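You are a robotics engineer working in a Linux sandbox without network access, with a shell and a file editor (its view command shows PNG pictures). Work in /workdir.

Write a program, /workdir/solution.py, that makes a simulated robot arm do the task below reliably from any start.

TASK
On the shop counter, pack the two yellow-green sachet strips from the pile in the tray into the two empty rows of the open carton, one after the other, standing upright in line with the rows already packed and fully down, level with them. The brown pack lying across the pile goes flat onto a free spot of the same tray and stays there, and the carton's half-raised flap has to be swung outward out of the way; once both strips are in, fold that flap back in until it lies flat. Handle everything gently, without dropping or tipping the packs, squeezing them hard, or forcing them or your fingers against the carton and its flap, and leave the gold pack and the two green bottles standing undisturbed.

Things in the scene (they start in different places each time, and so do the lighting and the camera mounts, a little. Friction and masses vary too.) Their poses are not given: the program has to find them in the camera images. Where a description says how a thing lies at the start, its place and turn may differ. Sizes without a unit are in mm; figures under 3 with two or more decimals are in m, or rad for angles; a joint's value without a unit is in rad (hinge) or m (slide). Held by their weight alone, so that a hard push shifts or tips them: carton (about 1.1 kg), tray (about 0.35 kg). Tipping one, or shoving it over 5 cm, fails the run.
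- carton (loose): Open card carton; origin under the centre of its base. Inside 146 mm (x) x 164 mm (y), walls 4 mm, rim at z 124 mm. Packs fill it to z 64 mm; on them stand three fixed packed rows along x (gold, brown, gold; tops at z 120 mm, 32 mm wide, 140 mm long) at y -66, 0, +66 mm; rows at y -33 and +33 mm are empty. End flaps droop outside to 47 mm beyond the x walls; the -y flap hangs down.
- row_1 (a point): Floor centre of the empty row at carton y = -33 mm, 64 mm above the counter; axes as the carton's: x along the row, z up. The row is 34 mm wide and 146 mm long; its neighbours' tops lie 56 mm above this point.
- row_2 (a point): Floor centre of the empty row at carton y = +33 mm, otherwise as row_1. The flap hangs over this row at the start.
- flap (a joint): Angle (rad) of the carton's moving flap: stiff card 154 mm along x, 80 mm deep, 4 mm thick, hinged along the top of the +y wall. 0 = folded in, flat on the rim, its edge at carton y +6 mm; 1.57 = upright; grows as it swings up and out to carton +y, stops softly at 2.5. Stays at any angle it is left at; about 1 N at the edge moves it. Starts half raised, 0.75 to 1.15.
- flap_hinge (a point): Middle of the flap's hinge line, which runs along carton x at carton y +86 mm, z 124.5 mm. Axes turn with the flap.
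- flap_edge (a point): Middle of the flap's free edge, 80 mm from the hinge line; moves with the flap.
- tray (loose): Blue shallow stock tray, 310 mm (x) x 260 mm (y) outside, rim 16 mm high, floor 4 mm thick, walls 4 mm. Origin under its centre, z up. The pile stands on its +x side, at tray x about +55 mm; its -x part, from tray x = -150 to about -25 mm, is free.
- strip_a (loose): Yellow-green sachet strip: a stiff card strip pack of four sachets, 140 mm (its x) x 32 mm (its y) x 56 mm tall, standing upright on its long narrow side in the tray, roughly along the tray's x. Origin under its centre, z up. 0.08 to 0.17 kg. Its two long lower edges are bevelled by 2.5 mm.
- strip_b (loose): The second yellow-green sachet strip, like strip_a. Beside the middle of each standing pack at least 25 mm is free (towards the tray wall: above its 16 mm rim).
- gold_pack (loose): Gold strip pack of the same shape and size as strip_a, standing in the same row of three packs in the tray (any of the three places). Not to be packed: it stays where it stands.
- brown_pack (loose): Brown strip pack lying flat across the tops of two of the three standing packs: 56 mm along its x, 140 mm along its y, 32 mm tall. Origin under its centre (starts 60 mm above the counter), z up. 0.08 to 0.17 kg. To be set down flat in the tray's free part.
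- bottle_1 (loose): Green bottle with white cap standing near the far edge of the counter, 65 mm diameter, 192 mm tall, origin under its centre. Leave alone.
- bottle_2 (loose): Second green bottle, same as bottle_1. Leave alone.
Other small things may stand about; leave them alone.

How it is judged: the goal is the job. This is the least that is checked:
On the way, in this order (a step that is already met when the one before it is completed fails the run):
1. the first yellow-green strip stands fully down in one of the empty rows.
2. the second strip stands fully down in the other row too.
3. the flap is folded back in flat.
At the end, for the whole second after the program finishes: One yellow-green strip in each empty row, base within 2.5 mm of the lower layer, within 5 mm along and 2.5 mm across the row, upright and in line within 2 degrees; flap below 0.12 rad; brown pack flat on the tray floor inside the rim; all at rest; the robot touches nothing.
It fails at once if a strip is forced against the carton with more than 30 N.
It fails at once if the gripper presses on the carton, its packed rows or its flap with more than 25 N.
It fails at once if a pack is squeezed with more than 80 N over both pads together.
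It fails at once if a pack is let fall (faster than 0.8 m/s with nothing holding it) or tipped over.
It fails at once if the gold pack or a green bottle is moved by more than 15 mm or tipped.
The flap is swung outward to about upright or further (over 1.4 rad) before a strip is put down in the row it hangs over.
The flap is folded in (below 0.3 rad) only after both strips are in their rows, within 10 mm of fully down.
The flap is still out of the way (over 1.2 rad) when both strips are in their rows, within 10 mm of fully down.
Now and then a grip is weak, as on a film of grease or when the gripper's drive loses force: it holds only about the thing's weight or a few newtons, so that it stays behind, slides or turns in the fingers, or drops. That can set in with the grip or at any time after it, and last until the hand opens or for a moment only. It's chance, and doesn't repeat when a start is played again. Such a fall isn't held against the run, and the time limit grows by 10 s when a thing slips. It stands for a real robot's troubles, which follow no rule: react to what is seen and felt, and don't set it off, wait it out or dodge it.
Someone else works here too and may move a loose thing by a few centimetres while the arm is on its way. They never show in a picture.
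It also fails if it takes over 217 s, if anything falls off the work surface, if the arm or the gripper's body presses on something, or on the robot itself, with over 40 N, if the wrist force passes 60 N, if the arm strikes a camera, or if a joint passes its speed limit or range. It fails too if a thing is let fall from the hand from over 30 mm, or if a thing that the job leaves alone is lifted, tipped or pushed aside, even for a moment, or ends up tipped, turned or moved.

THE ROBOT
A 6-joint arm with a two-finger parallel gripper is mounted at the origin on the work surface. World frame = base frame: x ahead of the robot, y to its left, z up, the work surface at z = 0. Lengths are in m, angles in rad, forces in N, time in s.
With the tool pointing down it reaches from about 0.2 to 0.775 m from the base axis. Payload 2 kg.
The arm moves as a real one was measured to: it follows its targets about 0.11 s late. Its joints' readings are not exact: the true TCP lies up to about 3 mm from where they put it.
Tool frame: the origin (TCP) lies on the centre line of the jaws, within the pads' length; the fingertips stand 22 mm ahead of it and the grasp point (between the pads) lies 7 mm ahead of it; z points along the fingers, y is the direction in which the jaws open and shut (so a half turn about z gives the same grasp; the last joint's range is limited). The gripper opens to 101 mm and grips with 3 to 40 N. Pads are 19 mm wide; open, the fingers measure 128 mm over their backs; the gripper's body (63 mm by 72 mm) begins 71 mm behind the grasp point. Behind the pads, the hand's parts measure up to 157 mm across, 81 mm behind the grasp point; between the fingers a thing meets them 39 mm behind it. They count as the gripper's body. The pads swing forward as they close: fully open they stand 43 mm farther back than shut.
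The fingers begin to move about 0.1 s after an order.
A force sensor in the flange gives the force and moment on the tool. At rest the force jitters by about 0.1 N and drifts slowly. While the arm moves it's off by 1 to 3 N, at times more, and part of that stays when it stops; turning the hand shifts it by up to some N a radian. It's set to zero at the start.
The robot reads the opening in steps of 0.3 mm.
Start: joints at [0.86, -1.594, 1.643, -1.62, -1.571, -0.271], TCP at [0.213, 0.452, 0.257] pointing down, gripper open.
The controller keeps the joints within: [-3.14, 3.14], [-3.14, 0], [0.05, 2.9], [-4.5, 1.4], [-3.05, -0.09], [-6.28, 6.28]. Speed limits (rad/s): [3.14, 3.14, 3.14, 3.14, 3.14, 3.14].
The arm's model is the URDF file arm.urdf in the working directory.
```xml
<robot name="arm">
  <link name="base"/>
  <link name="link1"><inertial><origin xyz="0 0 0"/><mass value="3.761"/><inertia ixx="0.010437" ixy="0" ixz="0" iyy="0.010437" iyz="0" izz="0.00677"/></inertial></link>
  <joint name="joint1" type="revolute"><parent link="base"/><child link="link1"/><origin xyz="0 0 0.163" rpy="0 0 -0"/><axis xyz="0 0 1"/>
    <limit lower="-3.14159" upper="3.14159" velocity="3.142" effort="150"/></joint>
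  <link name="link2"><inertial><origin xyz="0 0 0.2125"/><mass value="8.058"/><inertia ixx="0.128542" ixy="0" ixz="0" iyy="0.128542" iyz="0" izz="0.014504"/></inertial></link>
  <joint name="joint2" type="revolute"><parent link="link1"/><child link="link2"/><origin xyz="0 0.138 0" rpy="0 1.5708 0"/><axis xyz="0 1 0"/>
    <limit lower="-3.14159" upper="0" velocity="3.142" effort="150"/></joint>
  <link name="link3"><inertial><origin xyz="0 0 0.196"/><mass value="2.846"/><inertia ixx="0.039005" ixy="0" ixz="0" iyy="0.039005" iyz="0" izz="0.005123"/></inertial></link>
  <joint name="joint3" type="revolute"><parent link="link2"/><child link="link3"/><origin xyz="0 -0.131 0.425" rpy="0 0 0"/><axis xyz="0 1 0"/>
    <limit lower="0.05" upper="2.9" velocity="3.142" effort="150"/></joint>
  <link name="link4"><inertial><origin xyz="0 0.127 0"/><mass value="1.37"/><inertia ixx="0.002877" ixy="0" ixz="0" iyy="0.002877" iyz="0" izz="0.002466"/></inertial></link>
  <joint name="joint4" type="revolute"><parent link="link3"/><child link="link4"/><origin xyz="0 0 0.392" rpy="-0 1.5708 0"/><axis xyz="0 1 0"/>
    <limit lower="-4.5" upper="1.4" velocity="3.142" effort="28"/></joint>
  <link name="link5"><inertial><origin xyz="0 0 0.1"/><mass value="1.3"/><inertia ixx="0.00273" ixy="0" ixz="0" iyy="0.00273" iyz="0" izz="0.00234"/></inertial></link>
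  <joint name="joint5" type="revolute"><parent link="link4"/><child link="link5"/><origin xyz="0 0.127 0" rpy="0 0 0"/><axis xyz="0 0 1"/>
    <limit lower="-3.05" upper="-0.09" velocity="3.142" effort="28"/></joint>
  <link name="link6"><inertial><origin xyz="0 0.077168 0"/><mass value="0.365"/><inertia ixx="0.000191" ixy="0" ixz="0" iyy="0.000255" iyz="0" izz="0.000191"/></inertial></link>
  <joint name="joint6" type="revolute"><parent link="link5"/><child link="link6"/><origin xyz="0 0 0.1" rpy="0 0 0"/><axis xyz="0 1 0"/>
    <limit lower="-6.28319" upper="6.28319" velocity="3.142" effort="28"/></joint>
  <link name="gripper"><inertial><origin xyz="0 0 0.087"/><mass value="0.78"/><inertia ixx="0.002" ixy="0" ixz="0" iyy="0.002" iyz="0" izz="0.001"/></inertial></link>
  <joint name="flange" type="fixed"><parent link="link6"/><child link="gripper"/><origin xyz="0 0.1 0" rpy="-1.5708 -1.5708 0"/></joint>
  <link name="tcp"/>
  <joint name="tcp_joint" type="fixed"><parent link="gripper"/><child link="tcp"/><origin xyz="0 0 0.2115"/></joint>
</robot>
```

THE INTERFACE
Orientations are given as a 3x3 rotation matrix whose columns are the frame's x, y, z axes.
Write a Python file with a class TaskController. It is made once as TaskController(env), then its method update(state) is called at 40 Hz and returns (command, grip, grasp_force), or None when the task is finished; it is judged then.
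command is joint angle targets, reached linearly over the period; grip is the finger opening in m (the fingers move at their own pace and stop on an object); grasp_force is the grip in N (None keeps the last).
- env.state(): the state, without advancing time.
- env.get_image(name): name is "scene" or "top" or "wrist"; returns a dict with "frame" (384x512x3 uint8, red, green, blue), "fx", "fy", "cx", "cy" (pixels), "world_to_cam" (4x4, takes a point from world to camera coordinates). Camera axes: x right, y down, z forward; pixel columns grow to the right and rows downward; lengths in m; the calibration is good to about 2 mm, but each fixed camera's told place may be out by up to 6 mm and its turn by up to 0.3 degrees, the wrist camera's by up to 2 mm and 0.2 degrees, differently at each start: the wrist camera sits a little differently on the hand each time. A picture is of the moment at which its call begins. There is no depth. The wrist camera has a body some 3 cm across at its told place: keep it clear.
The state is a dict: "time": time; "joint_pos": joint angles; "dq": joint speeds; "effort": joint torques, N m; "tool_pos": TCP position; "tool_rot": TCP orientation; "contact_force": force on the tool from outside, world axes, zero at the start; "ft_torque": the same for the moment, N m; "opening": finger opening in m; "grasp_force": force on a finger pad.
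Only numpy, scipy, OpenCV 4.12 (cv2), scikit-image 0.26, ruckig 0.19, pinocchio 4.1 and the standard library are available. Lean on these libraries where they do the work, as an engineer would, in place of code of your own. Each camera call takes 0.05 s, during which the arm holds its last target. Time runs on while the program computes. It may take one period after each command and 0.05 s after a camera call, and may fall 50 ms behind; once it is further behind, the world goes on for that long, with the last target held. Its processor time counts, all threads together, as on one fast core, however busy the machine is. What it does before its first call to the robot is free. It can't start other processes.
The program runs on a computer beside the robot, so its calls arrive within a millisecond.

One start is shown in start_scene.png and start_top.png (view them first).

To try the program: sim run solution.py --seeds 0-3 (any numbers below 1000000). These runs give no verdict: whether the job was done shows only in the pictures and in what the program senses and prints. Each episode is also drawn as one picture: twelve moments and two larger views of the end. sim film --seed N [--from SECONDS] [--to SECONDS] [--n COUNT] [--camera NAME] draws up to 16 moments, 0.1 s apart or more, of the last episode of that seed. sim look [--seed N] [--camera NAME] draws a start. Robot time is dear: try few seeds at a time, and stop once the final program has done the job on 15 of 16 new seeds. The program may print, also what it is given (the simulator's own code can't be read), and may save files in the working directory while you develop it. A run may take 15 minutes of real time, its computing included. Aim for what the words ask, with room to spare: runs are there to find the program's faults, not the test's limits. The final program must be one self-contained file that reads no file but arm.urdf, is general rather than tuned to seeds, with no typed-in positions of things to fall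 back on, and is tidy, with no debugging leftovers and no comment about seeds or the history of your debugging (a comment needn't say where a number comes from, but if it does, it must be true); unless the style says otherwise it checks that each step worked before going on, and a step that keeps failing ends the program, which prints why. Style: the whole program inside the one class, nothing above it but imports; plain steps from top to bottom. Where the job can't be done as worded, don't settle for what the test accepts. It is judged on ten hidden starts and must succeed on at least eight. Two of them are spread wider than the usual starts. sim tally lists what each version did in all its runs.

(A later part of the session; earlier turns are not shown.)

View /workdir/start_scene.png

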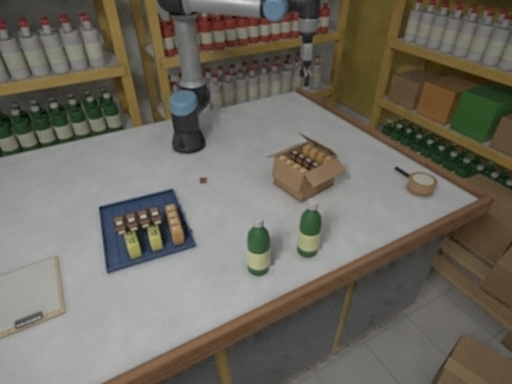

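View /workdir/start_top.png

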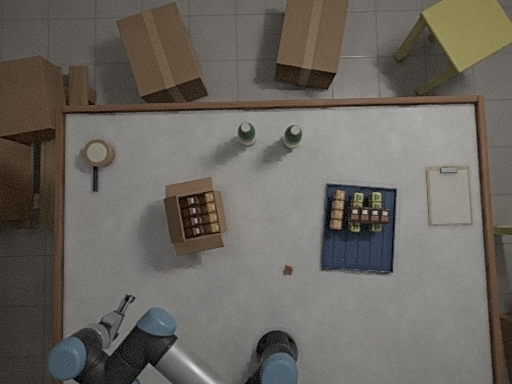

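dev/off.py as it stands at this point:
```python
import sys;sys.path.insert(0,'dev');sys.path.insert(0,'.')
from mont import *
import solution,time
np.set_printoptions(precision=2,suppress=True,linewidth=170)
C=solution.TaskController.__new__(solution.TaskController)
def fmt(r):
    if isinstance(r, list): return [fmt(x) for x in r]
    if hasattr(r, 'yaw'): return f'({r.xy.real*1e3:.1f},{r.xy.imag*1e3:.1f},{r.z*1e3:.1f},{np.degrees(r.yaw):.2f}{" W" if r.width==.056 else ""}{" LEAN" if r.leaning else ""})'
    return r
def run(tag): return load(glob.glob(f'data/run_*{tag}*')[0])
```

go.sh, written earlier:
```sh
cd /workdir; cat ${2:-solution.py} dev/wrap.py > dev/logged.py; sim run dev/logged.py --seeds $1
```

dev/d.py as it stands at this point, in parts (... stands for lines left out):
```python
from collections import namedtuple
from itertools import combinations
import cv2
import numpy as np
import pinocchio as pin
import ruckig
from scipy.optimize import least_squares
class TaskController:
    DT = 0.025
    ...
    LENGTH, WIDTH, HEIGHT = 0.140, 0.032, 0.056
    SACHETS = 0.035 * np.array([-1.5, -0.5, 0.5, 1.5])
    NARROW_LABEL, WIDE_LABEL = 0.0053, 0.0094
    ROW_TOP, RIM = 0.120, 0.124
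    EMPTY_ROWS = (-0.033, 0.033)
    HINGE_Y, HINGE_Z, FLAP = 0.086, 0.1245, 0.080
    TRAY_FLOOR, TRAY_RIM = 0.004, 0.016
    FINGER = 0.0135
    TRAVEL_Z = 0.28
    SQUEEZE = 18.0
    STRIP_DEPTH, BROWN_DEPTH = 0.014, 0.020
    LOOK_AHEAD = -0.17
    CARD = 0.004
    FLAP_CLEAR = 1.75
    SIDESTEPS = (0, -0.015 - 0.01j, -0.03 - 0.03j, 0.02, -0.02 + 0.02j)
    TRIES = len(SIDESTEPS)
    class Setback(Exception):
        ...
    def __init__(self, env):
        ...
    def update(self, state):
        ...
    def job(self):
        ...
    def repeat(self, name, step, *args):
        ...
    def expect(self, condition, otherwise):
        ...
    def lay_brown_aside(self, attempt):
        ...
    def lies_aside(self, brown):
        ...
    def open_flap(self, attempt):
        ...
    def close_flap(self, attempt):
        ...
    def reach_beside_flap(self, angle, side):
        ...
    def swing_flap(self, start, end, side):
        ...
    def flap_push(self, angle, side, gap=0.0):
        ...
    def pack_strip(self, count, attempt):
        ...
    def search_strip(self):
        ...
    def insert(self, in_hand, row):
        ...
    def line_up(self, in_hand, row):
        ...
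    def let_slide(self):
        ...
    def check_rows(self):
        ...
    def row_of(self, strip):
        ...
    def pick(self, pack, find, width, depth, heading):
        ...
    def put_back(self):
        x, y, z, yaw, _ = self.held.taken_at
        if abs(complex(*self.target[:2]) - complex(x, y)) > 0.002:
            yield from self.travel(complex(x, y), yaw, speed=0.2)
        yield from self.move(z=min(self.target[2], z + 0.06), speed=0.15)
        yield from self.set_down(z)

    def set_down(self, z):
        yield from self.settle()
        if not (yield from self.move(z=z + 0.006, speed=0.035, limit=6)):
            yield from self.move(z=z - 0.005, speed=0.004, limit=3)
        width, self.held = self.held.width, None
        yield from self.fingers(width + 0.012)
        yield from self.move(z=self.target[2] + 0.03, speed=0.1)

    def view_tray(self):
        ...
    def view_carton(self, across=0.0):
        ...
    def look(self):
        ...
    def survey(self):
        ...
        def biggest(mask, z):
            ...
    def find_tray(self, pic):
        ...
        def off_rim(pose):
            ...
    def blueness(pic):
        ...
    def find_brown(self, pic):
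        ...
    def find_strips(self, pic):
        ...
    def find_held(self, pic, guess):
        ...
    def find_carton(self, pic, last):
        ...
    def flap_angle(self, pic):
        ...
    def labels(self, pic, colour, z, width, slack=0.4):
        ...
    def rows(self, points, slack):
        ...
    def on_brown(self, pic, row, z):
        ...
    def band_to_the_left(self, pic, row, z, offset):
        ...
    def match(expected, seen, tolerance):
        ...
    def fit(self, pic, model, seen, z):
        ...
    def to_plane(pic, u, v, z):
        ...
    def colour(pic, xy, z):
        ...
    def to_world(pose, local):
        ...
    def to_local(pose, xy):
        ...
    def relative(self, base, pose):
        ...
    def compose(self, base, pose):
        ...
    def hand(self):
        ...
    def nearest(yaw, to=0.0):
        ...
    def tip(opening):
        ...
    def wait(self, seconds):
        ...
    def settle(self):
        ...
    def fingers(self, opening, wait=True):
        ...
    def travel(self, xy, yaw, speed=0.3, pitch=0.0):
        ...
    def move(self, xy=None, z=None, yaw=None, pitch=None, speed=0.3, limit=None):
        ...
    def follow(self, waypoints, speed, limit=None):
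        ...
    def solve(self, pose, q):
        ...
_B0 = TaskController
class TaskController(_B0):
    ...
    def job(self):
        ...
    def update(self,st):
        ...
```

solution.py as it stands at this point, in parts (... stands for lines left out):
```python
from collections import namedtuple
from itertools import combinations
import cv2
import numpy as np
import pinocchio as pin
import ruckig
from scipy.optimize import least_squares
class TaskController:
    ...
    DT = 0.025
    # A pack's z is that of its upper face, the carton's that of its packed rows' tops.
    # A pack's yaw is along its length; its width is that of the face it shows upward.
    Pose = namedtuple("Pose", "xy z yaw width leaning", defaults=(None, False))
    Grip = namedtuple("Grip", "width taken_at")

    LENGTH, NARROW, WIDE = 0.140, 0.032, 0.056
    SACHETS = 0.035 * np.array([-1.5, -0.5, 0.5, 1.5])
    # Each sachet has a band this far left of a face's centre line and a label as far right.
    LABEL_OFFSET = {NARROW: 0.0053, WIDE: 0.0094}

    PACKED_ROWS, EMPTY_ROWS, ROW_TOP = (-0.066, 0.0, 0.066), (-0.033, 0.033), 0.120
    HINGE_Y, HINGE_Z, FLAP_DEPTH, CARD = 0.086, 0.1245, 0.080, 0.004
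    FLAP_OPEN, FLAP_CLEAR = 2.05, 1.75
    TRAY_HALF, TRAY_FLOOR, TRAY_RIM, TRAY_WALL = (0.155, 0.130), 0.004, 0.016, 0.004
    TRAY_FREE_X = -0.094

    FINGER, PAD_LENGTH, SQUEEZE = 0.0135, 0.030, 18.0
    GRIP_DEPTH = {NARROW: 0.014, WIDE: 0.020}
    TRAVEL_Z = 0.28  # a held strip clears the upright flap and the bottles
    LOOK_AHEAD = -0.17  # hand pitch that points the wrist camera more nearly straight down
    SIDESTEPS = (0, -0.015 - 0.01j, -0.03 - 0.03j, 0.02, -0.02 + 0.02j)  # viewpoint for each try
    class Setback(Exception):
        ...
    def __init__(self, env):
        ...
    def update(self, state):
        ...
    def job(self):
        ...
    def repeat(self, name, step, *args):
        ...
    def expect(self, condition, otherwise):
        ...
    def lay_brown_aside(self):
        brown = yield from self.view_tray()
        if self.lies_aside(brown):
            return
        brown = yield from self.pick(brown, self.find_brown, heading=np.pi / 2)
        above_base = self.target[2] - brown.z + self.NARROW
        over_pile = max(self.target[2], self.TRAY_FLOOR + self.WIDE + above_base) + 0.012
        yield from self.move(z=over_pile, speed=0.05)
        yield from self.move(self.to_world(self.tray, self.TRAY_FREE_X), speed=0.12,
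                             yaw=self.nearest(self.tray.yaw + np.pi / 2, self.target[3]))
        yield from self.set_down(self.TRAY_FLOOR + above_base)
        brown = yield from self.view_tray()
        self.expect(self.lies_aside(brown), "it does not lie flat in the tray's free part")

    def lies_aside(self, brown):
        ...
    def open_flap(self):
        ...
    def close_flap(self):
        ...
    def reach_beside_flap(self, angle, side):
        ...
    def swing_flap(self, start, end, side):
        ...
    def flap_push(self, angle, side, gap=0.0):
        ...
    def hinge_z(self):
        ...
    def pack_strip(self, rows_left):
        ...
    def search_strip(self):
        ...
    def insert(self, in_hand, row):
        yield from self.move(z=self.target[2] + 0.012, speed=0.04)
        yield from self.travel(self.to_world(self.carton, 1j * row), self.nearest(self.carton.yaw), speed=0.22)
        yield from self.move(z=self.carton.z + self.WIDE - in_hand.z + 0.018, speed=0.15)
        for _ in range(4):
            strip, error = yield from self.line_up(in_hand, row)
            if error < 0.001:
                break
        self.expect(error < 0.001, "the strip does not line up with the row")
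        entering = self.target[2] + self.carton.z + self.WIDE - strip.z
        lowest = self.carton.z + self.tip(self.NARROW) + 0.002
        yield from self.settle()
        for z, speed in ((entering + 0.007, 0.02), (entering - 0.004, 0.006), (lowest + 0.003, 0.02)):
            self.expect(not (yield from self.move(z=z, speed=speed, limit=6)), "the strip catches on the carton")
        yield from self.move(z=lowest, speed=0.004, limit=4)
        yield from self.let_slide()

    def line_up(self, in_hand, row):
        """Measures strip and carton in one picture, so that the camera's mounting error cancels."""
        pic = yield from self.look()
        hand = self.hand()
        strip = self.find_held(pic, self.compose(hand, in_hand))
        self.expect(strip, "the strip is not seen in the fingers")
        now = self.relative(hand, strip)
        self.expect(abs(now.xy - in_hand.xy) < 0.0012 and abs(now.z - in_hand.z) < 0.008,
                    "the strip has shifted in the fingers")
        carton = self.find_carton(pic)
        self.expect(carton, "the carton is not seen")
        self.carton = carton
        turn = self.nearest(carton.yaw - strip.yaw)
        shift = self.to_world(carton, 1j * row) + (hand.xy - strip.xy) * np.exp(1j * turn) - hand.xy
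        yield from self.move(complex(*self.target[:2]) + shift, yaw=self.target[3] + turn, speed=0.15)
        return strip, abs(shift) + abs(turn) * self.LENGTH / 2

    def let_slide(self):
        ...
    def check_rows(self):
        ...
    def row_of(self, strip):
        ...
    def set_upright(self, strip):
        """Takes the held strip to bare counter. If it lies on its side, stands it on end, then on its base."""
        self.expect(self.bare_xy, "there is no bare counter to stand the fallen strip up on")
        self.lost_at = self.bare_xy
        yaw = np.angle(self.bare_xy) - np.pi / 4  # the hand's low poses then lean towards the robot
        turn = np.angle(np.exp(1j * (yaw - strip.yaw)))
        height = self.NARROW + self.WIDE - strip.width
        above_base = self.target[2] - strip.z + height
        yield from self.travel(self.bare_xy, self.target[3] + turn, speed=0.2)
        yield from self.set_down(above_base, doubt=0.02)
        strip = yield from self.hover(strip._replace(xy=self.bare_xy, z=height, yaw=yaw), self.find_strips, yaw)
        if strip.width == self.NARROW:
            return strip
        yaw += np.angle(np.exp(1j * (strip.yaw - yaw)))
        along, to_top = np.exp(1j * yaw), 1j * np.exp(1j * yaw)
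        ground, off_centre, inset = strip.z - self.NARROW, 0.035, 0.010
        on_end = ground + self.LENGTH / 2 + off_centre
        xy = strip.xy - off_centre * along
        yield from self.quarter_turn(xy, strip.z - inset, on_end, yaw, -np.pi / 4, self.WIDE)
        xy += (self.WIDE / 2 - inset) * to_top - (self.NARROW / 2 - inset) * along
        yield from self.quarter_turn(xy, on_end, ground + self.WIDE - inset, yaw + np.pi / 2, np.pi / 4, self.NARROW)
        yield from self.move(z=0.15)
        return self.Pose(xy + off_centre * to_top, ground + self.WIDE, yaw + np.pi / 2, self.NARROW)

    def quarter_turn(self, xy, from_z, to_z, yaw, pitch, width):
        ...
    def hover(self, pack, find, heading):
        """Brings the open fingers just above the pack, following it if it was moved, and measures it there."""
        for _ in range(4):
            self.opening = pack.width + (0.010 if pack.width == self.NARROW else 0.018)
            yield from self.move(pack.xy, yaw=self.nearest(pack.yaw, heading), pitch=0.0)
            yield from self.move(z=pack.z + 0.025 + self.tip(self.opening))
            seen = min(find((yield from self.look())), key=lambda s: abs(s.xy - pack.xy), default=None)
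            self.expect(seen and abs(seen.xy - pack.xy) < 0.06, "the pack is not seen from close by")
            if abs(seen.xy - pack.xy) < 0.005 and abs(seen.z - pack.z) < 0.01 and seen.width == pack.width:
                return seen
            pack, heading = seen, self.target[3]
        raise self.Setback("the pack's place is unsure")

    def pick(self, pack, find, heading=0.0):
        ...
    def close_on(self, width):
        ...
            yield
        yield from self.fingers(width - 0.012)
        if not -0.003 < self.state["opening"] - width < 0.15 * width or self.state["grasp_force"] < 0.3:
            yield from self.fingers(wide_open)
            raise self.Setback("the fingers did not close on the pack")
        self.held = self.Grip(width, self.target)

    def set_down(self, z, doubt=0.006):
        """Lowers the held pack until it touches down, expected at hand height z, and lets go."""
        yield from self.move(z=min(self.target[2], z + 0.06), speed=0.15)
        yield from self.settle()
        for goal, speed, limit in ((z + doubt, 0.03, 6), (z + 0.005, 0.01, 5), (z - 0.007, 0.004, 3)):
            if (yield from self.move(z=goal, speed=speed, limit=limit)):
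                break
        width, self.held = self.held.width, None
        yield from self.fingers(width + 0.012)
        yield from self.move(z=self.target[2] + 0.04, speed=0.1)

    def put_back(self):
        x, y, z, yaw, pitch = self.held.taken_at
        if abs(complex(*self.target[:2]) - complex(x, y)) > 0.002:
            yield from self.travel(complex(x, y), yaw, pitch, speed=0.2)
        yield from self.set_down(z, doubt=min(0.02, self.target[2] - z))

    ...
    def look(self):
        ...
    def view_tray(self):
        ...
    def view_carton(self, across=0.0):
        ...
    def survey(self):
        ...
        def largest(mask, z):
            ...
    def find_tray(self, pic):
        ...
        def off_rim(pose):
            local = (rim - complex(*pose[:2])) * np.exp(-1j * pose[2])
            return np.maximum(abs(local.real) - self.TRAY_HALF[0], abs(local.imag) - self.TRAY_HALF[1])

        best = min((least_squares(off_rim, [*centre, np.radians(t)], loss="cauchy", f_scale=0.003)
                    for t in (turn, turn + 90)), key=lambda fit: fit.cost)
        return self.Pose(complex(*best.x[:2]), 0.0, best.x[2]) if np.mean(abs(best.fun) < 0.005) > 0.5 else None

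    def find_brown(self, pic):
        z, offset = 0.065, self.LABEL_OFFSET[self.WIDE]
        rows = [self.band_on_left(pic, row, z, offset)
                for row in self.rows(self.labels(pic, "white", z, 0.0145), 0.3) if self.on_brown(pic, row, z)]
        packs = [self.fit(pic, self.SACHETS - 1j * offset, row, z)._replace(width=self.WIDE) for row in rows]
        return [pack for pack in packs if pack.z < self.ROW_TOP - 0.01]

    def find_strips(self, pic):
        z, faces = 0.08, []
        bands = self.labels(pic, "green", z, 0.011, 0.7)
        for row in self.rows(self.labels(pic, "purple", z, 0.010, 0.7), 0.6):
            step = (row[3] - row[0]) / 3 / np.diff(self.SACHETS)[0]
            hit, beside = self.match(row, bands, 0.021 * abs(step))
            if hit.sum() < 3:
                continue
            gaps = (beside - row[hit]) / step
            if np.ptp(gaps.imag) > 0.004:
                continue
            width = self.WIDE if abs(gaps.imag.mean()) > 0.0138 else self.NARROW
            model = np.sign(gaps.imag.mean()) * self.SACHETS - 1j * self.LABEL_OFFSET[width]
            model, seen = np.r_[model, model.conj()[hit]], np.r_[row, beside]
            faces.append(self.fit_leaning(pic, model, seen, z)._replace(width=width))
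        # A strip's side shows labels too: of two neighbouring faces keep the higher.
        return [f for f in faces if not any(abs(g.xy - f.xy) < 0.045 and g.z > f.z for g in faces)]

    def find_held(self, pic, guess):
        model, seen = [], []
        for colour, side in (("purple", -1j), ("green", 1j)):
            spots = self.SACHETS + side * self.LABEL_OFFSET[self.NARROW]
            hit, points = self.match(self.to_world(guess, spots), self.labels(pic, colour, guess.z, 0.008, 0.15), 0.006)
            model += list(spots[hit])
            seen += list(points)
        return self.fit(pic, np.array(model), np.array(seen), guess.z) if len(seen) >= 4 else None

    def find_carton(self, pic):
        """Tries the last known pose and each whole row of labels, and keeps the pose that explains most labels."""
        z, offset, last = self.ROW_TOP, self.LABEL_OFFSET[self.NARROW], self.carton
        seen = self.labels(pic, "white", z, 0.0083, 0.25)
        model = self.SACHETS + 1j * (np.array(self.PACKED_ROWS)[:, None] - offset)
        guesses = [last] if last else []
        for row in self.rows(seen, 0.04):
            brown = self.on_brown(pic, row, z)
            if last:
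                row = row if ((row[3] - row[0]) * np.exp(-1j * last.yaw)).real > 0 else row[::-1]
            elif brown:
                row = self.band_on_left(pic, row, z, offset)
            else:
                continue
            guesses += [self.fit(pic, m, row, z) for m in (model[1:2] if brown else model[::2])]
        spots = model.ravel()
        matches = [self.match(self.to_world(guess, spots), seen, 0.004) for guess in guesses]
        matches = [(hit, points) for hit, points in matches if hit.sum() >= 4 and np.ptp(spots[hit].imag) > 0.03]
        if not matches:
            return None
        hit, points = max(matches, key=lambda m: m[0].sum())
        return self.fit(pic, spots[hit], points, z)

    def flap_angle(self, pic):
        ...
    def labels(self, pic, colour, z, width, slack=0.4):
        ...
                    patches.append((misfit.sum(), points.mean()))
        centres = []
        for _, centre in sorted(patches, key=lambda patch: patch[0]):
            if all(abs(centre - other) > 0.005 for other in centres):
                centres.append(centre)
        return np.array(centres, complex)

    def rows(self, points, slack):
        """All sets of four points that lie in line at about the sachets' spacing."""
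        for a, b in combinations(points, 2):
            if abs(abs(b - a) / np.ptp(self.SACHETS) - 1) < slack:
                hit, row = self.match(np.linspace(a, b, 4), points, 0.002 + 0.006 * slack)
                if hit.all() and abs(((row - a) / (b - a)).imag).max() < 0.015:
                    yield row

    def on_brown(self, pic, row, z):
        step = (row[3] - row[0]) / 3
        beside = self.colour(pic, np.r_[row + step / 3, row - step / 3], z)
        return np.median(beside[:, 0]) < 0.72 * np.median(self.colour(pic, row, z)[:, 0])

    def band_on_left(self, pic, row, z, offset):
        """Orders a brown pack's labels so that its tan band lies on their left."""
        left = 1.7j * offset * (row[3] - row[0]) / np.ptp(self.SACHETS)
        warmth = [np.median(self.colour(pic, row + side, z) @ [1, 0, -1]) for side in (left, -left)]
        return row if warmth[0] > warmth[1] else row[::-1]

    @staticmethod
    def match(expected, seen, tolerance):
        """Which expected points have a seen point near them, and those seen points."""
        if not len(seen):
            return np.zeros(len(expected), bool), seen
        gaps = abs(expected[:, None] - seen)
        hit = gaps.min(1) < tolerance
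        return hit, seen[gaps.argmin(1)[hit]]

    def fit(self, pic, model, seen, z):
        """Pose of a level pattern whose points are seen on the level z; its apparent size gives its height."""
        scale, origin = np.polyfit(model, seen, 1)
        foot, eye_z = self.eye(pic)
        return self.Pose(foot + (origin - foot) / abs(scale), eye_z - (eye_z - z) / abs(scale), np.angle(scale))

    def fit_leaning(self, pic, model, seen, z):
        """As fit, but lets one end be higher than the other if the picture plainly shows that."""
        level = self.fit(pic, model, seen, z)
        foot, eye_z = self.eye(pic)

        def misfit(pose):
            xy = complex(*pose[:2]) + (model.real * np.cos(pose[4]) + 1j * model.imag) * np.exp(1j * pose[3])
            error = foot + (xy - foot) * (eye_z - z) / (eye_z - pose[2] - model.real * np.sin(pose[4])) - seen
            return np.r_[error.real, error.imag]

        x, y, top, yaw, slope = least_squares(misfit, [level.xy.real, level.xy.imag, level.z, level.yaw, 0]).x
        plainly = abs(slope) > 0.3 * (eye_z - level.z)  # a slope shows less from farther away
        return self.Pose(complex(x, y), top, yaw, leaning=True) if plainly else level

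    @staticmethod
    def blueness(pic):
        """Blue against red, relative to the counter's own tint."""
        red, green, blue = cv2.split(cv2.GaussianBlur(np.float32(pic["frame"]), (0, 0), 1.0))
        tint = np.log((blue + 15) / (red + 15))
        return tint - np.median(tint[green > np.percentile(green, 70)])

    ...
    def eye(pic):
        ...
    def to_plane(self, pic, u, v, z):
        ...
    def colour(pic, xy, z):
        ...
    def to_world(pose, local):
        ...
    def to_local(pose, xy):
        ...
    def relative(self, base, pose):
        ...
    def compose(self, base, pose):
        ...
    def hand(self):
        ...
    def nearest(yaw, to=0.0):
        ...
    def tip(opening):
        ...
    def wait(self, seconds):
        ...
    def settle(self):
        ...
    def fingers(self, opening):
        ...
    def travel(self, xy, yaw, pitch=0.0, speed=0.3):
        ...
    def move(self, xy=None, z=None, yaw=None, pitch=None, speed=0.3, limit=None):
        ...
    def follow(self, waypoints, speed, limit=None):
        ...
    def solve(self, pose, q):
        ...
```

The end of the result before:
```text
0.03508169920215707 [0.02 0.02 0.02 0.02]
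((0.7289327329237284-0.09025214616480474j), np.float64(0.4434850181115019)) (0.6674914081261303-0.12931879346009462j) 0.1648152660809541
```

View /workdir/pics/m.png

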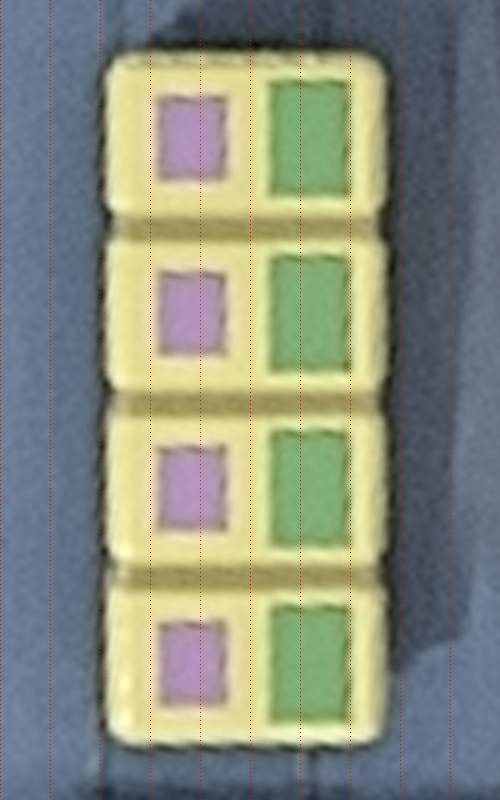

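```bash
cd /workdir; python - <<'E'
s=open('solution.py').read()
def rep(a,b,n=1):
    global s
    assert s.count(a)>=1,a
    s=s.replace(a,b)
def cut(a,b,new):
    global s
    i=s.index(a); j=s.index(b,i); s=s[:i]+new+s[j:]
cut("    # Each sachet has a band","\n    PACKED_ROWS",'''    # Sideways from a face's centre line to each sachet's label and to its band, left positive.
    NARROW_FACE, STRIP_SIDE, BROWN_FACE = (-0.0053, 0.0053), (-0.0108, 0.0127), (-0.0094, 0.0094)
''')
cut("    def find_brown","    def find_carton",'''    def find_brown(self, pic):
        z, (label, band) = 0.065, self.BROWN_FACE
        rows = [self.band_on_left(pic, row, z, band - label)
                for row in self.rows(self.labels(pic, "white", z, 0.0145), 0.3) if self.on_brown(pic, row, z)]
        packs = [self.fit(pic, self.SACHETS + 1j * label, row, z)._replace(width=self.WIDE) for row in rows]
        return [pack for pack in packs if pack.z < self.ROW_TOP - 0.01]

    def find_strips(self, pic):
        """Each strip's upper face: its narrow top if it stands, a wide side if it has fallen over."""
        z, faces = 0.08, []
        green = self.labels(pic, "green", z, 0.011, 0.7)
        for row in self.rows(self.labels(pic, "purple", z, 0.010, 0.7), 0.6):
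            scale = (row[3] - row[0]) / np.ptp(self.SACHETS)
            hit, bands = self.match(row, green, 0.027 * abs(scale))
            if hit.sum() < 3:
                continue
            gap = np.median(((bands - row[hit]) / scale).imag)
            width, (label, band) = (self.WIDE, self.STRIP_SIDE) if abs(gap) > 0.014 else (self.NARROW, self.NARROW_FACE)
            sachets = np.sign(gap) * self.SACHETS
            face = self.fit_face(pic, np.r_[sachets + 1j * label, sachets[hit] + 1j * band], np.r_[row, bands], z, width)
            faces += [face] if face else []
        return [f for f in faces if not any(abs(g.xy - f.xy) < 0.028 and g.z > f.z for g in faces)]

    def find_held(self, pic, guess):
        model, seen = [], []
        for colour, offset in zip(("purple", "green"), self.NARROW_FACE):
            spots = self.SACHETS + 1j * offset
            hit, points = self.match(self.to_world(guess, spots), self.labels(pic, colour, guess.z, 0.008, 0.15), 0.007)
            model += list(spots[hit])
            seen += list(points)
        return self.fit(pic, np.array(model), np.array(seen), guess.z) if len(seen) >= 4 else None

''')
rep("z, offset, last = self.ROW_TOP, self.LABEL_OFFSET[self.NARROW], self.carton","z, (label, band), last = self.ROW_TOP, self.NARROW_FACE, self.carton")
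rep("[:, None] - offset)","[:, None] + label)")
rep("self.band_on_left(pic, row, z, offset)","self.band_on_left(pic, row, z, band - label)")
rep("def band_on_left(self, pic, row, z, offset):","def band_on_left(self, pic, row, z, gap):")
rep("left = 1.7j * offset *","left = 0.85j * gap *")
cut("    def rows(","    def on_brown",'''    def rows(self, points, slack):
        """Sets of four points in line at about the sachets' spacing; the most even ones claim a point first."""
        found, rows = [], []
        for a, b in combinations(points, 2):
            if abs(abs(b - a) / np.ptp(self.SACHETS) - 1) < slack:
                even = np.linspace(a, b, 4)
                hit, row = self.match(even, points, 0.002 + 0.006 * slack)
                if hit.all() and abs(((row - a) / (b - a)).imag).max() < 0.015:
                    found.append((abs(row - even).sum(), row))
        for _, row in sorted(found, key=lambda f: f[0]):
            if not np.isin(row, rows).any():
                rows.append(row)
        return rows

''')
cut("    def fit_leaning","    @staticmethod\n    def blueness",'''    def fit_face(self, pic, model, seen, z, width):
        """As fit, for a pack's face that may lean. None unless the face looks upward."""
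        level = self.fit(pic, model, seen, z)._replace(width=width)
        foot, eye_z = self.eye(pic)

        def misfit(pose):
            x, y, height = pin.rpy.rpyToMatrix(pose[3:])[:, :2] @ [model.real, model.imag] + pose[:3, None]
            error = foot + (x + 1j * y - foot) * (eye_z - z) / (eye_z - height) - seen
            return 1000 * np.r_[error.real, error.imag]

        best = min((least_squares(misfit, [level.xy.real, level.xy.imag, level.z, roll, 0, level.yaw], method="lm")
                    for roll in (-0.5, 0.5)), key=lambda fit: fit.cost)
        if np.std(misfit(np.array([level.xy.real, level.xy.imag, level.z, 0, 0, level.yaw]))) < 0.3:
            return level
        normal = pin.rpy.rpyToMatrix(best.x[3:])[:, 2]
        if np.std(best.fun) > 0.5 or normal[2] < 0.7:
            return None
        middle = complex(*(best.x[:2] - normal[:2] * (self.NARROW + self.WIDE - width) / 2))
        return self.Pose(middle, best.x[2], best.x[5], width, leaning=True)

''')
rep("def set_down(self, z, doubt=0.006):","def set_down(self, z):")
rep('''"""Lowers the held pack until it touches down, expected at hand height z, and lets go."""
        yield from self.move(z=min(self.target[2], z + 0.06), speed=0.15)
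        yield from self.settle()
        for goal, speed, limit in ((z + doubt, 0.03, 6), (z + 0.005, 0.01, 5), (z - 0.007, 0.004, 3)):
            if (yield from self.move(z=goal, speed=speed, limit=limit)):
''','''"""Lowers the held pack until it touches down, at hand height z or earlier if it has slid, and lets go."""
        yield from self.move(z=min(self.target[2], z + 0.06), speed=0.15)
        yield from self.settle()
        for above, speed, limit in ((0.022, 0.035, 6), (0.004, 0.008, 4), (-0.007, 0.004, 3)):
            if (yield from self.move(z=min(self.target[2], z + above), speed=speed, limit=limit)):
''')
rep("self.set_down(above_base, doubt=0.02)","self.set_down(above_base)")
rep("self.set_down(z, doubt=min(0.02, self.target[2] - z))","self.set_down(z)")
rep("self.WIDE + above_base) + 0.012","self.WIDE + above_base) + 0.022")
rep('''        now = self.relative(hand, strip)
        self.expect(abs(now.xy - in_hand.xy) < 0.0012 and abs(now.z - in_hand.z) < 0.008,
                    "the strip has shifted in the fingers")
''','''        self.expect(abs(self.to_local(hand, strip.xy) - in_hand.xy) < 0.0012, "the strip has turned in the fingers")
''')
rep("in_hand.z + 0.018","in_hand.z + 0.02")
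open('solution.py','w').write(s)
E
cat > dev/reg.py <<'E'
import sys;sys.path.insert(0,'dev')
from off import *
import re
for t in ('24068.199','24080.022','24065.581','24058.331'):
    for p in run(t)['pics']:
        if 'job' in p['where'][:2] and p['cam']=='wrist': print(t,fmt(C.find_strips(p)))
print(fmt(C.find_brown(run('24080.022')['pics'][2])))
n=0;T=[];S=[]
import solution
std=np.std
for f in sorted(glob.glob('data/run_23[4-9]*')):
    R=load(f)
    for note in R['notes']:
        m=re.match(r'\S+ #(\d+) find_strips (.*)',note)
        if m:
            p=R['pics'][int(m[1])]
            t=time.time(); new=C.find_strips(p); T.append(time.time()-t); old=[eval(x) for x in eval(m[2])]; n+=1
            ok=all(any(abs(s.xy*1e3-complex(*o[:2]))<.6 and abs(s.z*1e3-o[2])<1.2 for s in new) for o in old) and not any(s.leaning or s.width>.04 for s in new)
            if not ok: print(f[-13:],m[1],p['where'][1:3],old,fmt(new))
print(n,max(T),np.mean(T))
E
python dev/reg.py
```

```text
24068.199 ['(554.3,-246.6,63.9,-4.77 LEAN)', '(554.8,-324.6,64.0,-3.94 LEAN)']
24068.199 ['(611.3,35.5,61.8,-10.11 LEAN)']
24080.022 ['(612.6,248.1,62.0,6.62)', '(573.2,116.8,37.9,-171.61 W)']
24080.022 ['(573.6,116.9,38.0,-171.63 W)']
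24065.581 ['(498.1,130.6,144.8,172.39 W LEAN)']
24065.581 ['(667.4,-128.3,36.5,-170.45 W)']
24058.331 ['(477.4,-241.2,61.7,-6.68 LEAN)', '(481.6,-165.9,60.9,-5.87)']
24058.331 ['(545.5,329.2,147.4,-10.44 W LEAN)']
['(626.9,218.2,93.1,103.77 W)']
23454.209.pkl 6 ['search_strip', 'pack_strip'] [(617.9, -128.3, 60.5, -10.35), (605.7, -197.6, 61.2, -6.69)] ['(617.8,-126.8,60.8,-10.27 LEAN)', '(605.2,-200.6,61.3,-6.73 LEAN)']
23454.209.pkl 12 ['search_strip', 'pack_strip'] [(566.6, 75.1, 119.5, -9.06), (605.8, -197.6, 60.8, -6.75)] ['(566.7,74.7,120.1,-9.03)', '(605.2,-200.4,61.1,-6.81 LEAN)']
23457.882.pkl 6 ['search_strip', 'pack_strip'] [(668.1, -121.7, 59.8, -7.49), (677.9, -59.8, 59.8, -3.82)] ['(667.8,-120.1,60.3,-7.45 LEAN)', '(677.9,-59.9,60.0,-3.76)']
23457.882.pkl 12 ['search_strip', 'pack_strip'] [(668.1, -121.7, 60.2, -7.46)] ['(668.1,-120.1,59.7,-7.52 LEAN)']
23457.882.pkl 20 ['view_carton', 'close_flap'] [(577.0, 129.0, 118.4, -9.18)] ['(577.1,128.9,119.7,-9.04)']
23458.477.pkl 6 ['search_strip', 'pack_strip'] [(687.2, 155.8, 61.5, -4.15), (673.0, 87.2, 62.7, -2.77)] ['(687.3,157.3,61.5,-4.21 LEAN)', '(672.8,85.0,61.9,-2.65 LEAN)']
23458.477.pkl 13 ['search_strip', 'pack_strip'] [(687.2, 155.9, 61.1, -4.23)] ['(686.9,157.4,61.5,-4.14 LEAN)']
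23460.598.pkl 6 ['search_strip', 'pack_strip'] [(560.9, 123.4, 62.6, -7.92), (587.1, 259.4, 61.4, -8.9)] ['(560.6,120.2,62.5,-7.80 LEAN)', '(587.0,259.3,61.8,-8.94)']
23460.598.pkl 7 ['pick', 'pack_strip'] [(561.5, 123.5, 62.3, -7.88), (587.5, 259.6, 61.8, -9.01)] ['(561.5,123.6,62.2,-7.89)']
23460.598.pkl 12 ['search_strip', 'pack_strip'] [(587.0, 259.3, 61.8, -8.91)] ['(588.0,265.3,60.8,-8.95 LEAN)']
23460.598.pkl 13 ['pick', 'pack_strip'] [(589.0, 259.0, 62.3, -8.88)] ['(589.5,256.5,63.4,-9.22 LEAN)']
23674.341.pkl 6 ['search_strip', 'pack_strip'] [(595.8, 223.8, 61.5, -10.84), (612.2, 360.1, 59.9, -10.58)] ['(612.6,365.9,59.7,-10.28 LEAN)', '(595.7,220.5,60.5,-10.77 LEAN)']
23674.341.pkl 7 ['pick', 'pack_strip'] [(596.2, 224.3, 60.7, -10.82), (611.6, 361.6, 58.8, -10.84)] ['(596.1,224.3,60.6,-10.81)', '(609.7,364.8,55.3,-9.25 LEAN)']
23674.341.pkl 12 ['search_strip', 'pack_strip'] [(612.2, 360.1, 59.7, -10.54)] ['(612.6,365.7,60.0,-10.34 LEAN)']
23675.148.pkl 6 ['search_strip', 'pack_strip'] [(577.9, 265.9, 61.8, 6.24), (564.3, 403.3, 61.8, 11.25)] ['(562.7,408.3,61.2,11.55 LEAN)', '(577.8,263.2,62.9,6.05 LEAN)']
23675.148.pkl 7 ['pick', 'pack_strip'] [(564.0, 404.6, 60.4, 10.88), (578.8, 266.4, 62.3, 6.17)] ['(578.6,266.4,62.0,6.26)']
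23675.148.pkl 12 ['search_strip', 'pack_strip'] [(564.2, 403.6, 60.7, 11.28)] ['(562.3,408.2,61.4,11.76 LEAN)']
23676.308.pkl 6 ['search_strip', 'pack_strip'] [(578.7, -152.7, 62.0, -6.51), (596.8, -79.6, 62.2, -6.83)] ['(578.2,-155.6,62.6,-6.56 LEAN)', '(597.1,-78.0,62.5,-6.92 LEAN)']
23676.308.pkl 12 ['search_strip', 'pack_strip'] [(578.7, -152.7, 61.9, -6.49)] ['(578.6,-155.6,62.6,-6.49 LEAN)']
23692.274.pkl 13 ['search_strip', 'pack_strip'] [(554.0, -319.9, 61.2, -4.26)] ['(553.8,-323.3,61.2,-4.27 LEAN)']
23838.655.pkl 6 ['search_strip', 'pack_strip'] [(688.8, -115.4, 59.9, 8.79), (679.6, -52.8, 59.8, 5.77)] ['(679.5,-47.4,60.6,5.59 LEAN)', '(687.7,-113.4,61.2,8.90 LEAN)']
23838.655.pkl 12 ['search_strip', 'pack_strip'] [(688.9, -115.5, 60.5, 8.81)] ['(688.3,-113.6,61.0,8.85 LEAN)']
23843.899.pkl 7 ['pick', 'pack_strip'] [(619.9, 176.2, 62.3, 8.69)] ['(619.5,174.1,61.3,8.73 LEAN)']
23843.899.pkl 13 ['pick', 'pack_strip'] [(614.0, 249.1, 62.3, 6.58)] ['(613.1,247.5,60.7,6.58 LEAN)']
23854.942.pkl 4 ['view_carton', 'open_flap'] [(562.8, 80.9, 64.4, -8.83)] ['(567.7,75.7,73.8,-10.71 LEAN)']
23854.942.pkl 6 ['search_strip', 'pack_strip'] [(565.3, 153.9, 63.1, -11.18), (564.0, 80.9, 62.1, -8.66)] ['(563.8,77.7,62.5,-8.55 LEAN)', '(565.3,154.1,62.4,-11.22)']
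23854.942.pkl 11 ['search_strip', 'pack_strip'] [(565.3, 154.0, 62.4, -11.13)] ['(565.9,155.2,63.1,-11.26 LEAN)']
23891.726.pkl 6 ['search_strip', 'pack_strip'] [(490.4, -166.6, 58.6, -6.93), (476.9, -234.4, 60.9, -6.85)] ['(490.3,-166.8,59.5,-6.95)', '(476.9,-232.8,59.7,-6.86 LEAN)']
23891.726.pkl 12 ['search_strip', 'pack_strip'] [(476.9, -234.3, 59.9, -6.85)] ['(477.4,-233.0,60.5,-6.97 LEAN)']
23891.726.pkl 16 ['search_strip', 'pack_strip'] [(476.8, -235.2, 59.7, -6.97)] ['(476.5,-234.4,59.5,-6.90 LEAN)']
124 0.12653732299804688 0.05725959424049624
```

```bash
cd /workdir; cat > dev/st.py <<'E'
import sys;sys.path.insert(0,'dev')
from off import *
import solution,re
from scipy.optimize import least_squares as ls
rec=[]; cur=[]
def spy(f,x0,**k):
    r=ls(f,x0,**k); cur.append(r); return r
solution.least_squares=spy
ff=C.fit_face
def face(pic,model,seen,z,width):
    cur.clear(); r=ff(pic,model,seen,z,width); b=min(cur,key=lambda r:r.cost); lv=C.fit(pic,model,seen,z)
    gap=np.mean(abs(seen[4:]-seen[:4]))/abs(np.polyfit(model,seen,1)[0]) if len(seen)==8 else np.nan
    if width<.04 and abs(lv.xy-C.eye(pic)[0])<.55*(C.eye(pic)[1]-lv.z): rec.append((pic['where'][1],gap*1e3,np.degrees(b.x[3]),np.degrees(b.x[4]),np.std(b.fun),r is not None and r.leaning))
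    return r
C.fit_face=face
for f in sorted(glob.glob('data/run_23[4-9]*')):
    for p in load(f)['pics']:
        if p['where'][1] in('pick','search_strip','view_carton'): C.find_strips(p)
for k in ('pick','search_strip','view_carton'):
    a=np.array([r[1:] for r in rec if r[0]==k],float); print(k,len(a));print(np.nanpercentile(a,[0,10,50,90,100],axis=0))
E
python dev/st.py
```

```text
pick 31
[[  9.16 -32.45  -3.42   0.06   0.  ]
 [ 10.53  -8.25  -0.91   0.07   0.  ]
 [ 10.74  -1.93  -0.16   0.13   0.  ]
 [ 10.89  -0.     0.75   0.28   1.  ]
 [ 11.05   0.59   1.77   0.45   1.  ]]
search_strip 37
[[11.32 -6.83 -1.09  0.16  0.  ]
 [11.39 -6.39 -0.73  0.23  0.  ]
 [11.5   3.17  0.43  0.3   1.  ]
 [11.57 11.63  1.56  0.34  1.  ]
 [11.68 12.04  2.84  0.37  1.  ]]
view_carton 73
[[10.77 -5.71 -1.91  0.08  0.  ]
 [10.82 -3.73 -1.09  0.12  0.  ]
 [10.93 -0.6  -0.47  0.17  0.  ]
 [11.01  2.6   0.31  0.21  0.  ]
 [11.08  4.1   0.87  0.23  0.  ]]
```

```bash
cd /workdir; python - <<'E'
s=open('solution.py').read()
i=s.index("        if np.std(misfit(np.array([level"); j=s.index("        middle = complex")
s=s[:i]+'''        normal = pin.rpy.rpyToMatrix(best.x[3:])[:, 2]
        if np.std(best.fun) > 0.7 or normal[2] < 0.7:
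            return None
        if not self.lost_at or (abs(best.x[3]) < 0.28 and abs(best.x[4]) < 0.07):
            return level
'''+s[j:]
s=s.replace('"""As fit, for a pack\'s face that may lean. None unless the face looks upward."""','"""As fit, for a strip\'s face, which may lean once a strip has fallen. None unless it looks upward."""')
s=s.replace('''        brown = yield from self.view_tray()
        if self.lies_aside(brown):''','''        brown = yield from self.view_tray()
        self.lost_at = None
        if self.lies_aside(brown):''')
open('solution.py','w').write(s)
E
echo "C.lost_at=1" >> dev/off.py; python dev/reg.py
cat > dev/drop.py <<'E'

_B0 = TaskController
class TaskController(_B0):
    fall_at=None
    def insert(self,*a):
        if self.fall_at is None:
            rng=np.random.default_rng(int(abs(self.tray_xy)*1e6))
            self.fall_at=self.state['time']+rng.uniform(1.8,4.6)
        yield from super().insert(*a)
    def update(self,st):
        r=super().update(st)
        if r and self.fall_at and 0<st['time']-self.fall_at<.2: return r[0],.0325,r[2]
        return r
E
cat solution.py dev/drop.py > dev/d.py; sh dev/go.sh 10-13 dev/d.py | grep -v drawn | tee /tmp/o
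```

```text
24068.199 ['(552.9,-246.2,61.1,-4.78)', '(554.2,-320.2,62.5,-4.32)']
24068.199 ['(610.9,39.9,59.5,-10.77)']
24080.022 ['(612.6,248.1,62.0,6.62)', '(573.2,116.8,37.9,-171.61 W)']
24080.022 ['(573.6,116.9,38.0,-171.63 W)']
24065.581 ['(498.1,130.6,144.8,172.39 W LEAN)']
24065.581 ['(667.4,-128.3,36.5,-170.45 W)']
24058.331 ['(477.5,-235.3,60.6,-6.94)', '(481.6,-165.9,60.9,-5.87)']
24058.331 ['(545.5,329.2,147.4,-10.44 W LEAN)']
['(626.9,218.2,93.1,103.77 W)']
23457.882.pkl 20 ['view_carton', 'close_flap'] [(577.0, 129.0, 118.4, -9.18)] ['(577.1,128.9,119.7,-9.04)']
23460.598.pkl 7 ['pick', 'pack_strip'] [(561.5, 123.5, 62.3, -7.88), (587.5, 259.6, 61.8, -9.01)] ['(561.5,123.6,62.2,-7.89)']
23675.148.pkl 7 ['pick', 'pack_strip'] [(564.0, 404.6, 60.4, 10.88), (578.8, 266.4, 62.3, 6.17)] ['(578.6,266.4,62.0,6.26)']
124 0.15000438690185547 0.04659226056068174
seed 10: ran (69.02 s, 0.42 s of it while the program computed)
  peaks (forces smoothed over 0.04 s; joint_speed as a share of its limit): {'wrist_N': 3.16, 'joint_speed': 0.52}
  printed:
    47.0 s, packing the first strip: the pack slipped out of the fingers
    52.0 s, packing the first strip: the pack is not seen from close by
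    57.2 s, packing the first strip: the pack is not seen from close by
    62.4 s, packing the first strip: the pack is not seen from close by
    67.7 s, packing the first strip: the pack is not seen from close by
    Stopped at 67.7 s: packing the first strip failed 5 times
    log 24548.008
seed 11: ran (113.12 s, 0.47 s of it while the program computed)
  peaks (forces smoothed over 0.04 s; joint_speed as a share of its limit): {'wrist_N': 4.97, 'joint_speed': 0.53}
  printed:
    44.9 s, packing the first strip: the pack slipped out of the fingers
    Done at 111.8 s
    log 24624.880
seed 12: ran (87.3 s, 0.65 s of it while the program computed)
  peaks (forces smoothed over 0.04 s; joint_speed as a share of its limit): {'wrist_N': 4.45, 'joint_speed': 0.53}
  printed:
    45.4 s, packing the first strip: the pack slipped out of the fingers
    Done at 85.8 s
    log 24570.006
seed 13: ran (68.07 s, 0.49 s of it while the program computed)
  peaks (forces smoothed over 0.04 s; joint_speed as a share of its limit): {'wrist_N': 2.29, 'joint_speed': 0.54}; upsets: ['carton was moved 32 mm at 24.9 s']
  printed:
    47.3 s, packing the first strip: the pack slipped out of the fingers
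    51.6 s, packing the first strip: the pack is not seen from close by
    56.9 s, packing the first strip: the pack is not seen from close by
    61.7 s, packing the first strip: the pack is not seen from close by
    66.7 s, packing the first strip: the pack is not seen from close by
    Stopped at 66.7 s: packing the first strip failed 5 times
    log 24549.884
4 run
```

```bash
cd /workdir; python - <<'E'
import sys;sys.path.insert(0,'dev')
from off import *
ims=[]
for t in ('24548.008','24549.884'):
    R=run(t); print('\n'.join(R['notes'][-14:])); ims+=[p['frame'] for p in R['pics'][-3:]]
mont(ims,'pics/m.png',3)
E
```

View /workdir/pics/m.png

```text
53.9 #13 flap_angle 2.0300000000000002
53.9 #13 find_strips ['(500.5,131.7,148.0,172.46 W LEAN)']
55.2 #14 find_strips ['(499.7,131.6,147.4,172.47 W LEAN)']
57.2 #15 find_strips []
59.1 #16 find_carton (506.5,170.9,120.7,-7.54)
59.1 #16 flap_angle 2.0300000000000002
59.1 #16 find_strips []
60.3 #17 find_strips ['(500.0,131.1,147.8,172.41 W LEAN)']
62.4 #18 find_strips []
64.4 #19 find_carton (506.6,171.2,119.9,-7.56)
64.4 #19 flap_angle 2.04
64.4 #19 find_strips ['(501.8,135.8,147.0,172.34 W)']
65.6 #20 find_strips ['(500.9,135.7,146.1,172.41 W)']
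67.7 #21 find_strips []
53.6 #13 flap_angle 1.99
53.6 #13 find_strips ['(428.4,-169.5,153.3,-7.28 W)']
54.8 #14 find_strips ['(428.0,-170.1,153.7,-7.39 W)']
56.9 #15 find_strips []
58.6 #16 find_carton (425.7,-179.9,121.1,-5.15)
58.6 #16 flap_angle 1.99
58.6 #16 find_strips ['(428.6,-170.3,154.0,-7.35 W)']
59.7 #17 find_strips ['(428.0,-170.6,153.4,-7.39 W)']
61.7 #18 find_strips []
63.6 #19 find_carton (426.0,-179.5,120.7,-5.12)
63.6 #19 flap_angle 2.0
63.6 #19 find_strips ['(428.7,-169.9,153.6,-7.28 W)']
64.8 #20 find_strips ['(428.3,-170.3,153.5,-7.33 W)']
66.7 #21 find_strips []
```

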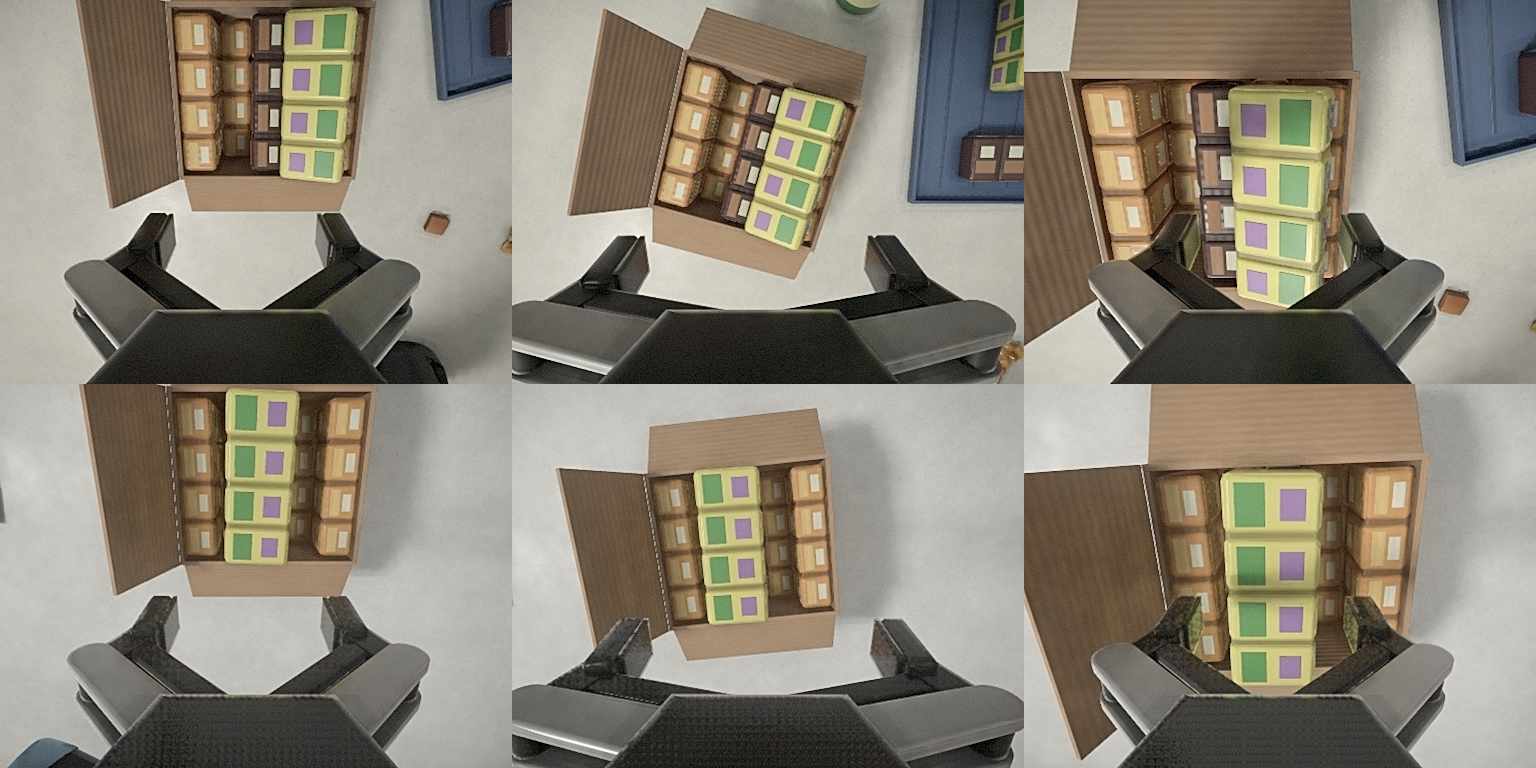

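```bash
cd /workdir; python - <<'E'
s=open('solution.py').read()
def rep(a,b):
    global s
    assert a in s,a
    s=s.replace(a,b)
rep("def find_brown(self, pic):\n        z, (label, band) = 0.065, self.BROWN_FACE","def find_brown(self, pic, z=0.065):\n        label, band = self.BROWN_FACE")
rep("def find_strips(self, pic):","def find_strips(self, pic, z=0.09):")
rep("z, faces = 0.08, []","faces = []")
rep("self.move(z=pack.z + 0.025 + self.tip(self.opening))","self.move(z=pack.z + 0.042)")
rep("find((yield from self.look())), key","find((yield from self.look()), pack.z), key")
open('solution.py','w').write(s)
E
python - <<'E'
import sys;sys.path.insert(0,'dev')
from off import *
for t in ('24548.008','24549.884'):
    print(fmt(C.find_strips(run(t)['pics'][-1],.15)))
E
cat solution.py dev/drop.py > dev/d.py; sh dev/go.sh 10,13 dev/d.py | grep -v drawn | tee /tmp/o
```

```text
['(500.3,131.7,146.9,172.20 W LEAN)']
['(429.0,-170.4,154.2,-7.31 W)']
seed 10: ran (196.77 s, 0.17 s of it while the program computed)
  peaks (forces smoothed over 0.04 s; joint_speed as a share of its limit): {'wrist_N': 44.05, 'joint_speed': 0.53}
  printed:
    47.1 s, packing the first strip: the pack slipped out of the fingers
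    89.6 s, packing the first strip: the fingers met something
    114.1 s, packing the first strip: the strip catches on the carton
    148.9 s, packing the first strip: the strip catches on the carton
    183.7 s, packing the first strip: the strip catches on the carton
    Stopped at 195.4 s: packing the first strip failed 5 times
    log 24966.511
seed 13: ran (143.06 s, 0.21 s of it while the program computed)
  peaks (forces smoothed over 0.04 s; joint_speed as a share of its limit): {'wrist_N': 14.56, 'joint_speed': 0.54}; upsets: ['carton was moved 32 mm at 23.0 s']
  printed:
    45.5 s, packing the first strip: the pack slipped out of the fingers
    85.9 s, packing the first strip: the fingers met something
    121.2 s, packing the second strip: no loose strip is seen
    126.4 s, packing the second strip: no loose strip is seen
    131.5 s, packing the second strip: no loose strip is seen
    136.5 s, packing the second strip: no loose strip is seen
    141.6 s, packing the second strip: no loose strip is seen
    Stopped at 141.6 s: packing the second strip failed 5 times
    log 24869.079
2 run
```

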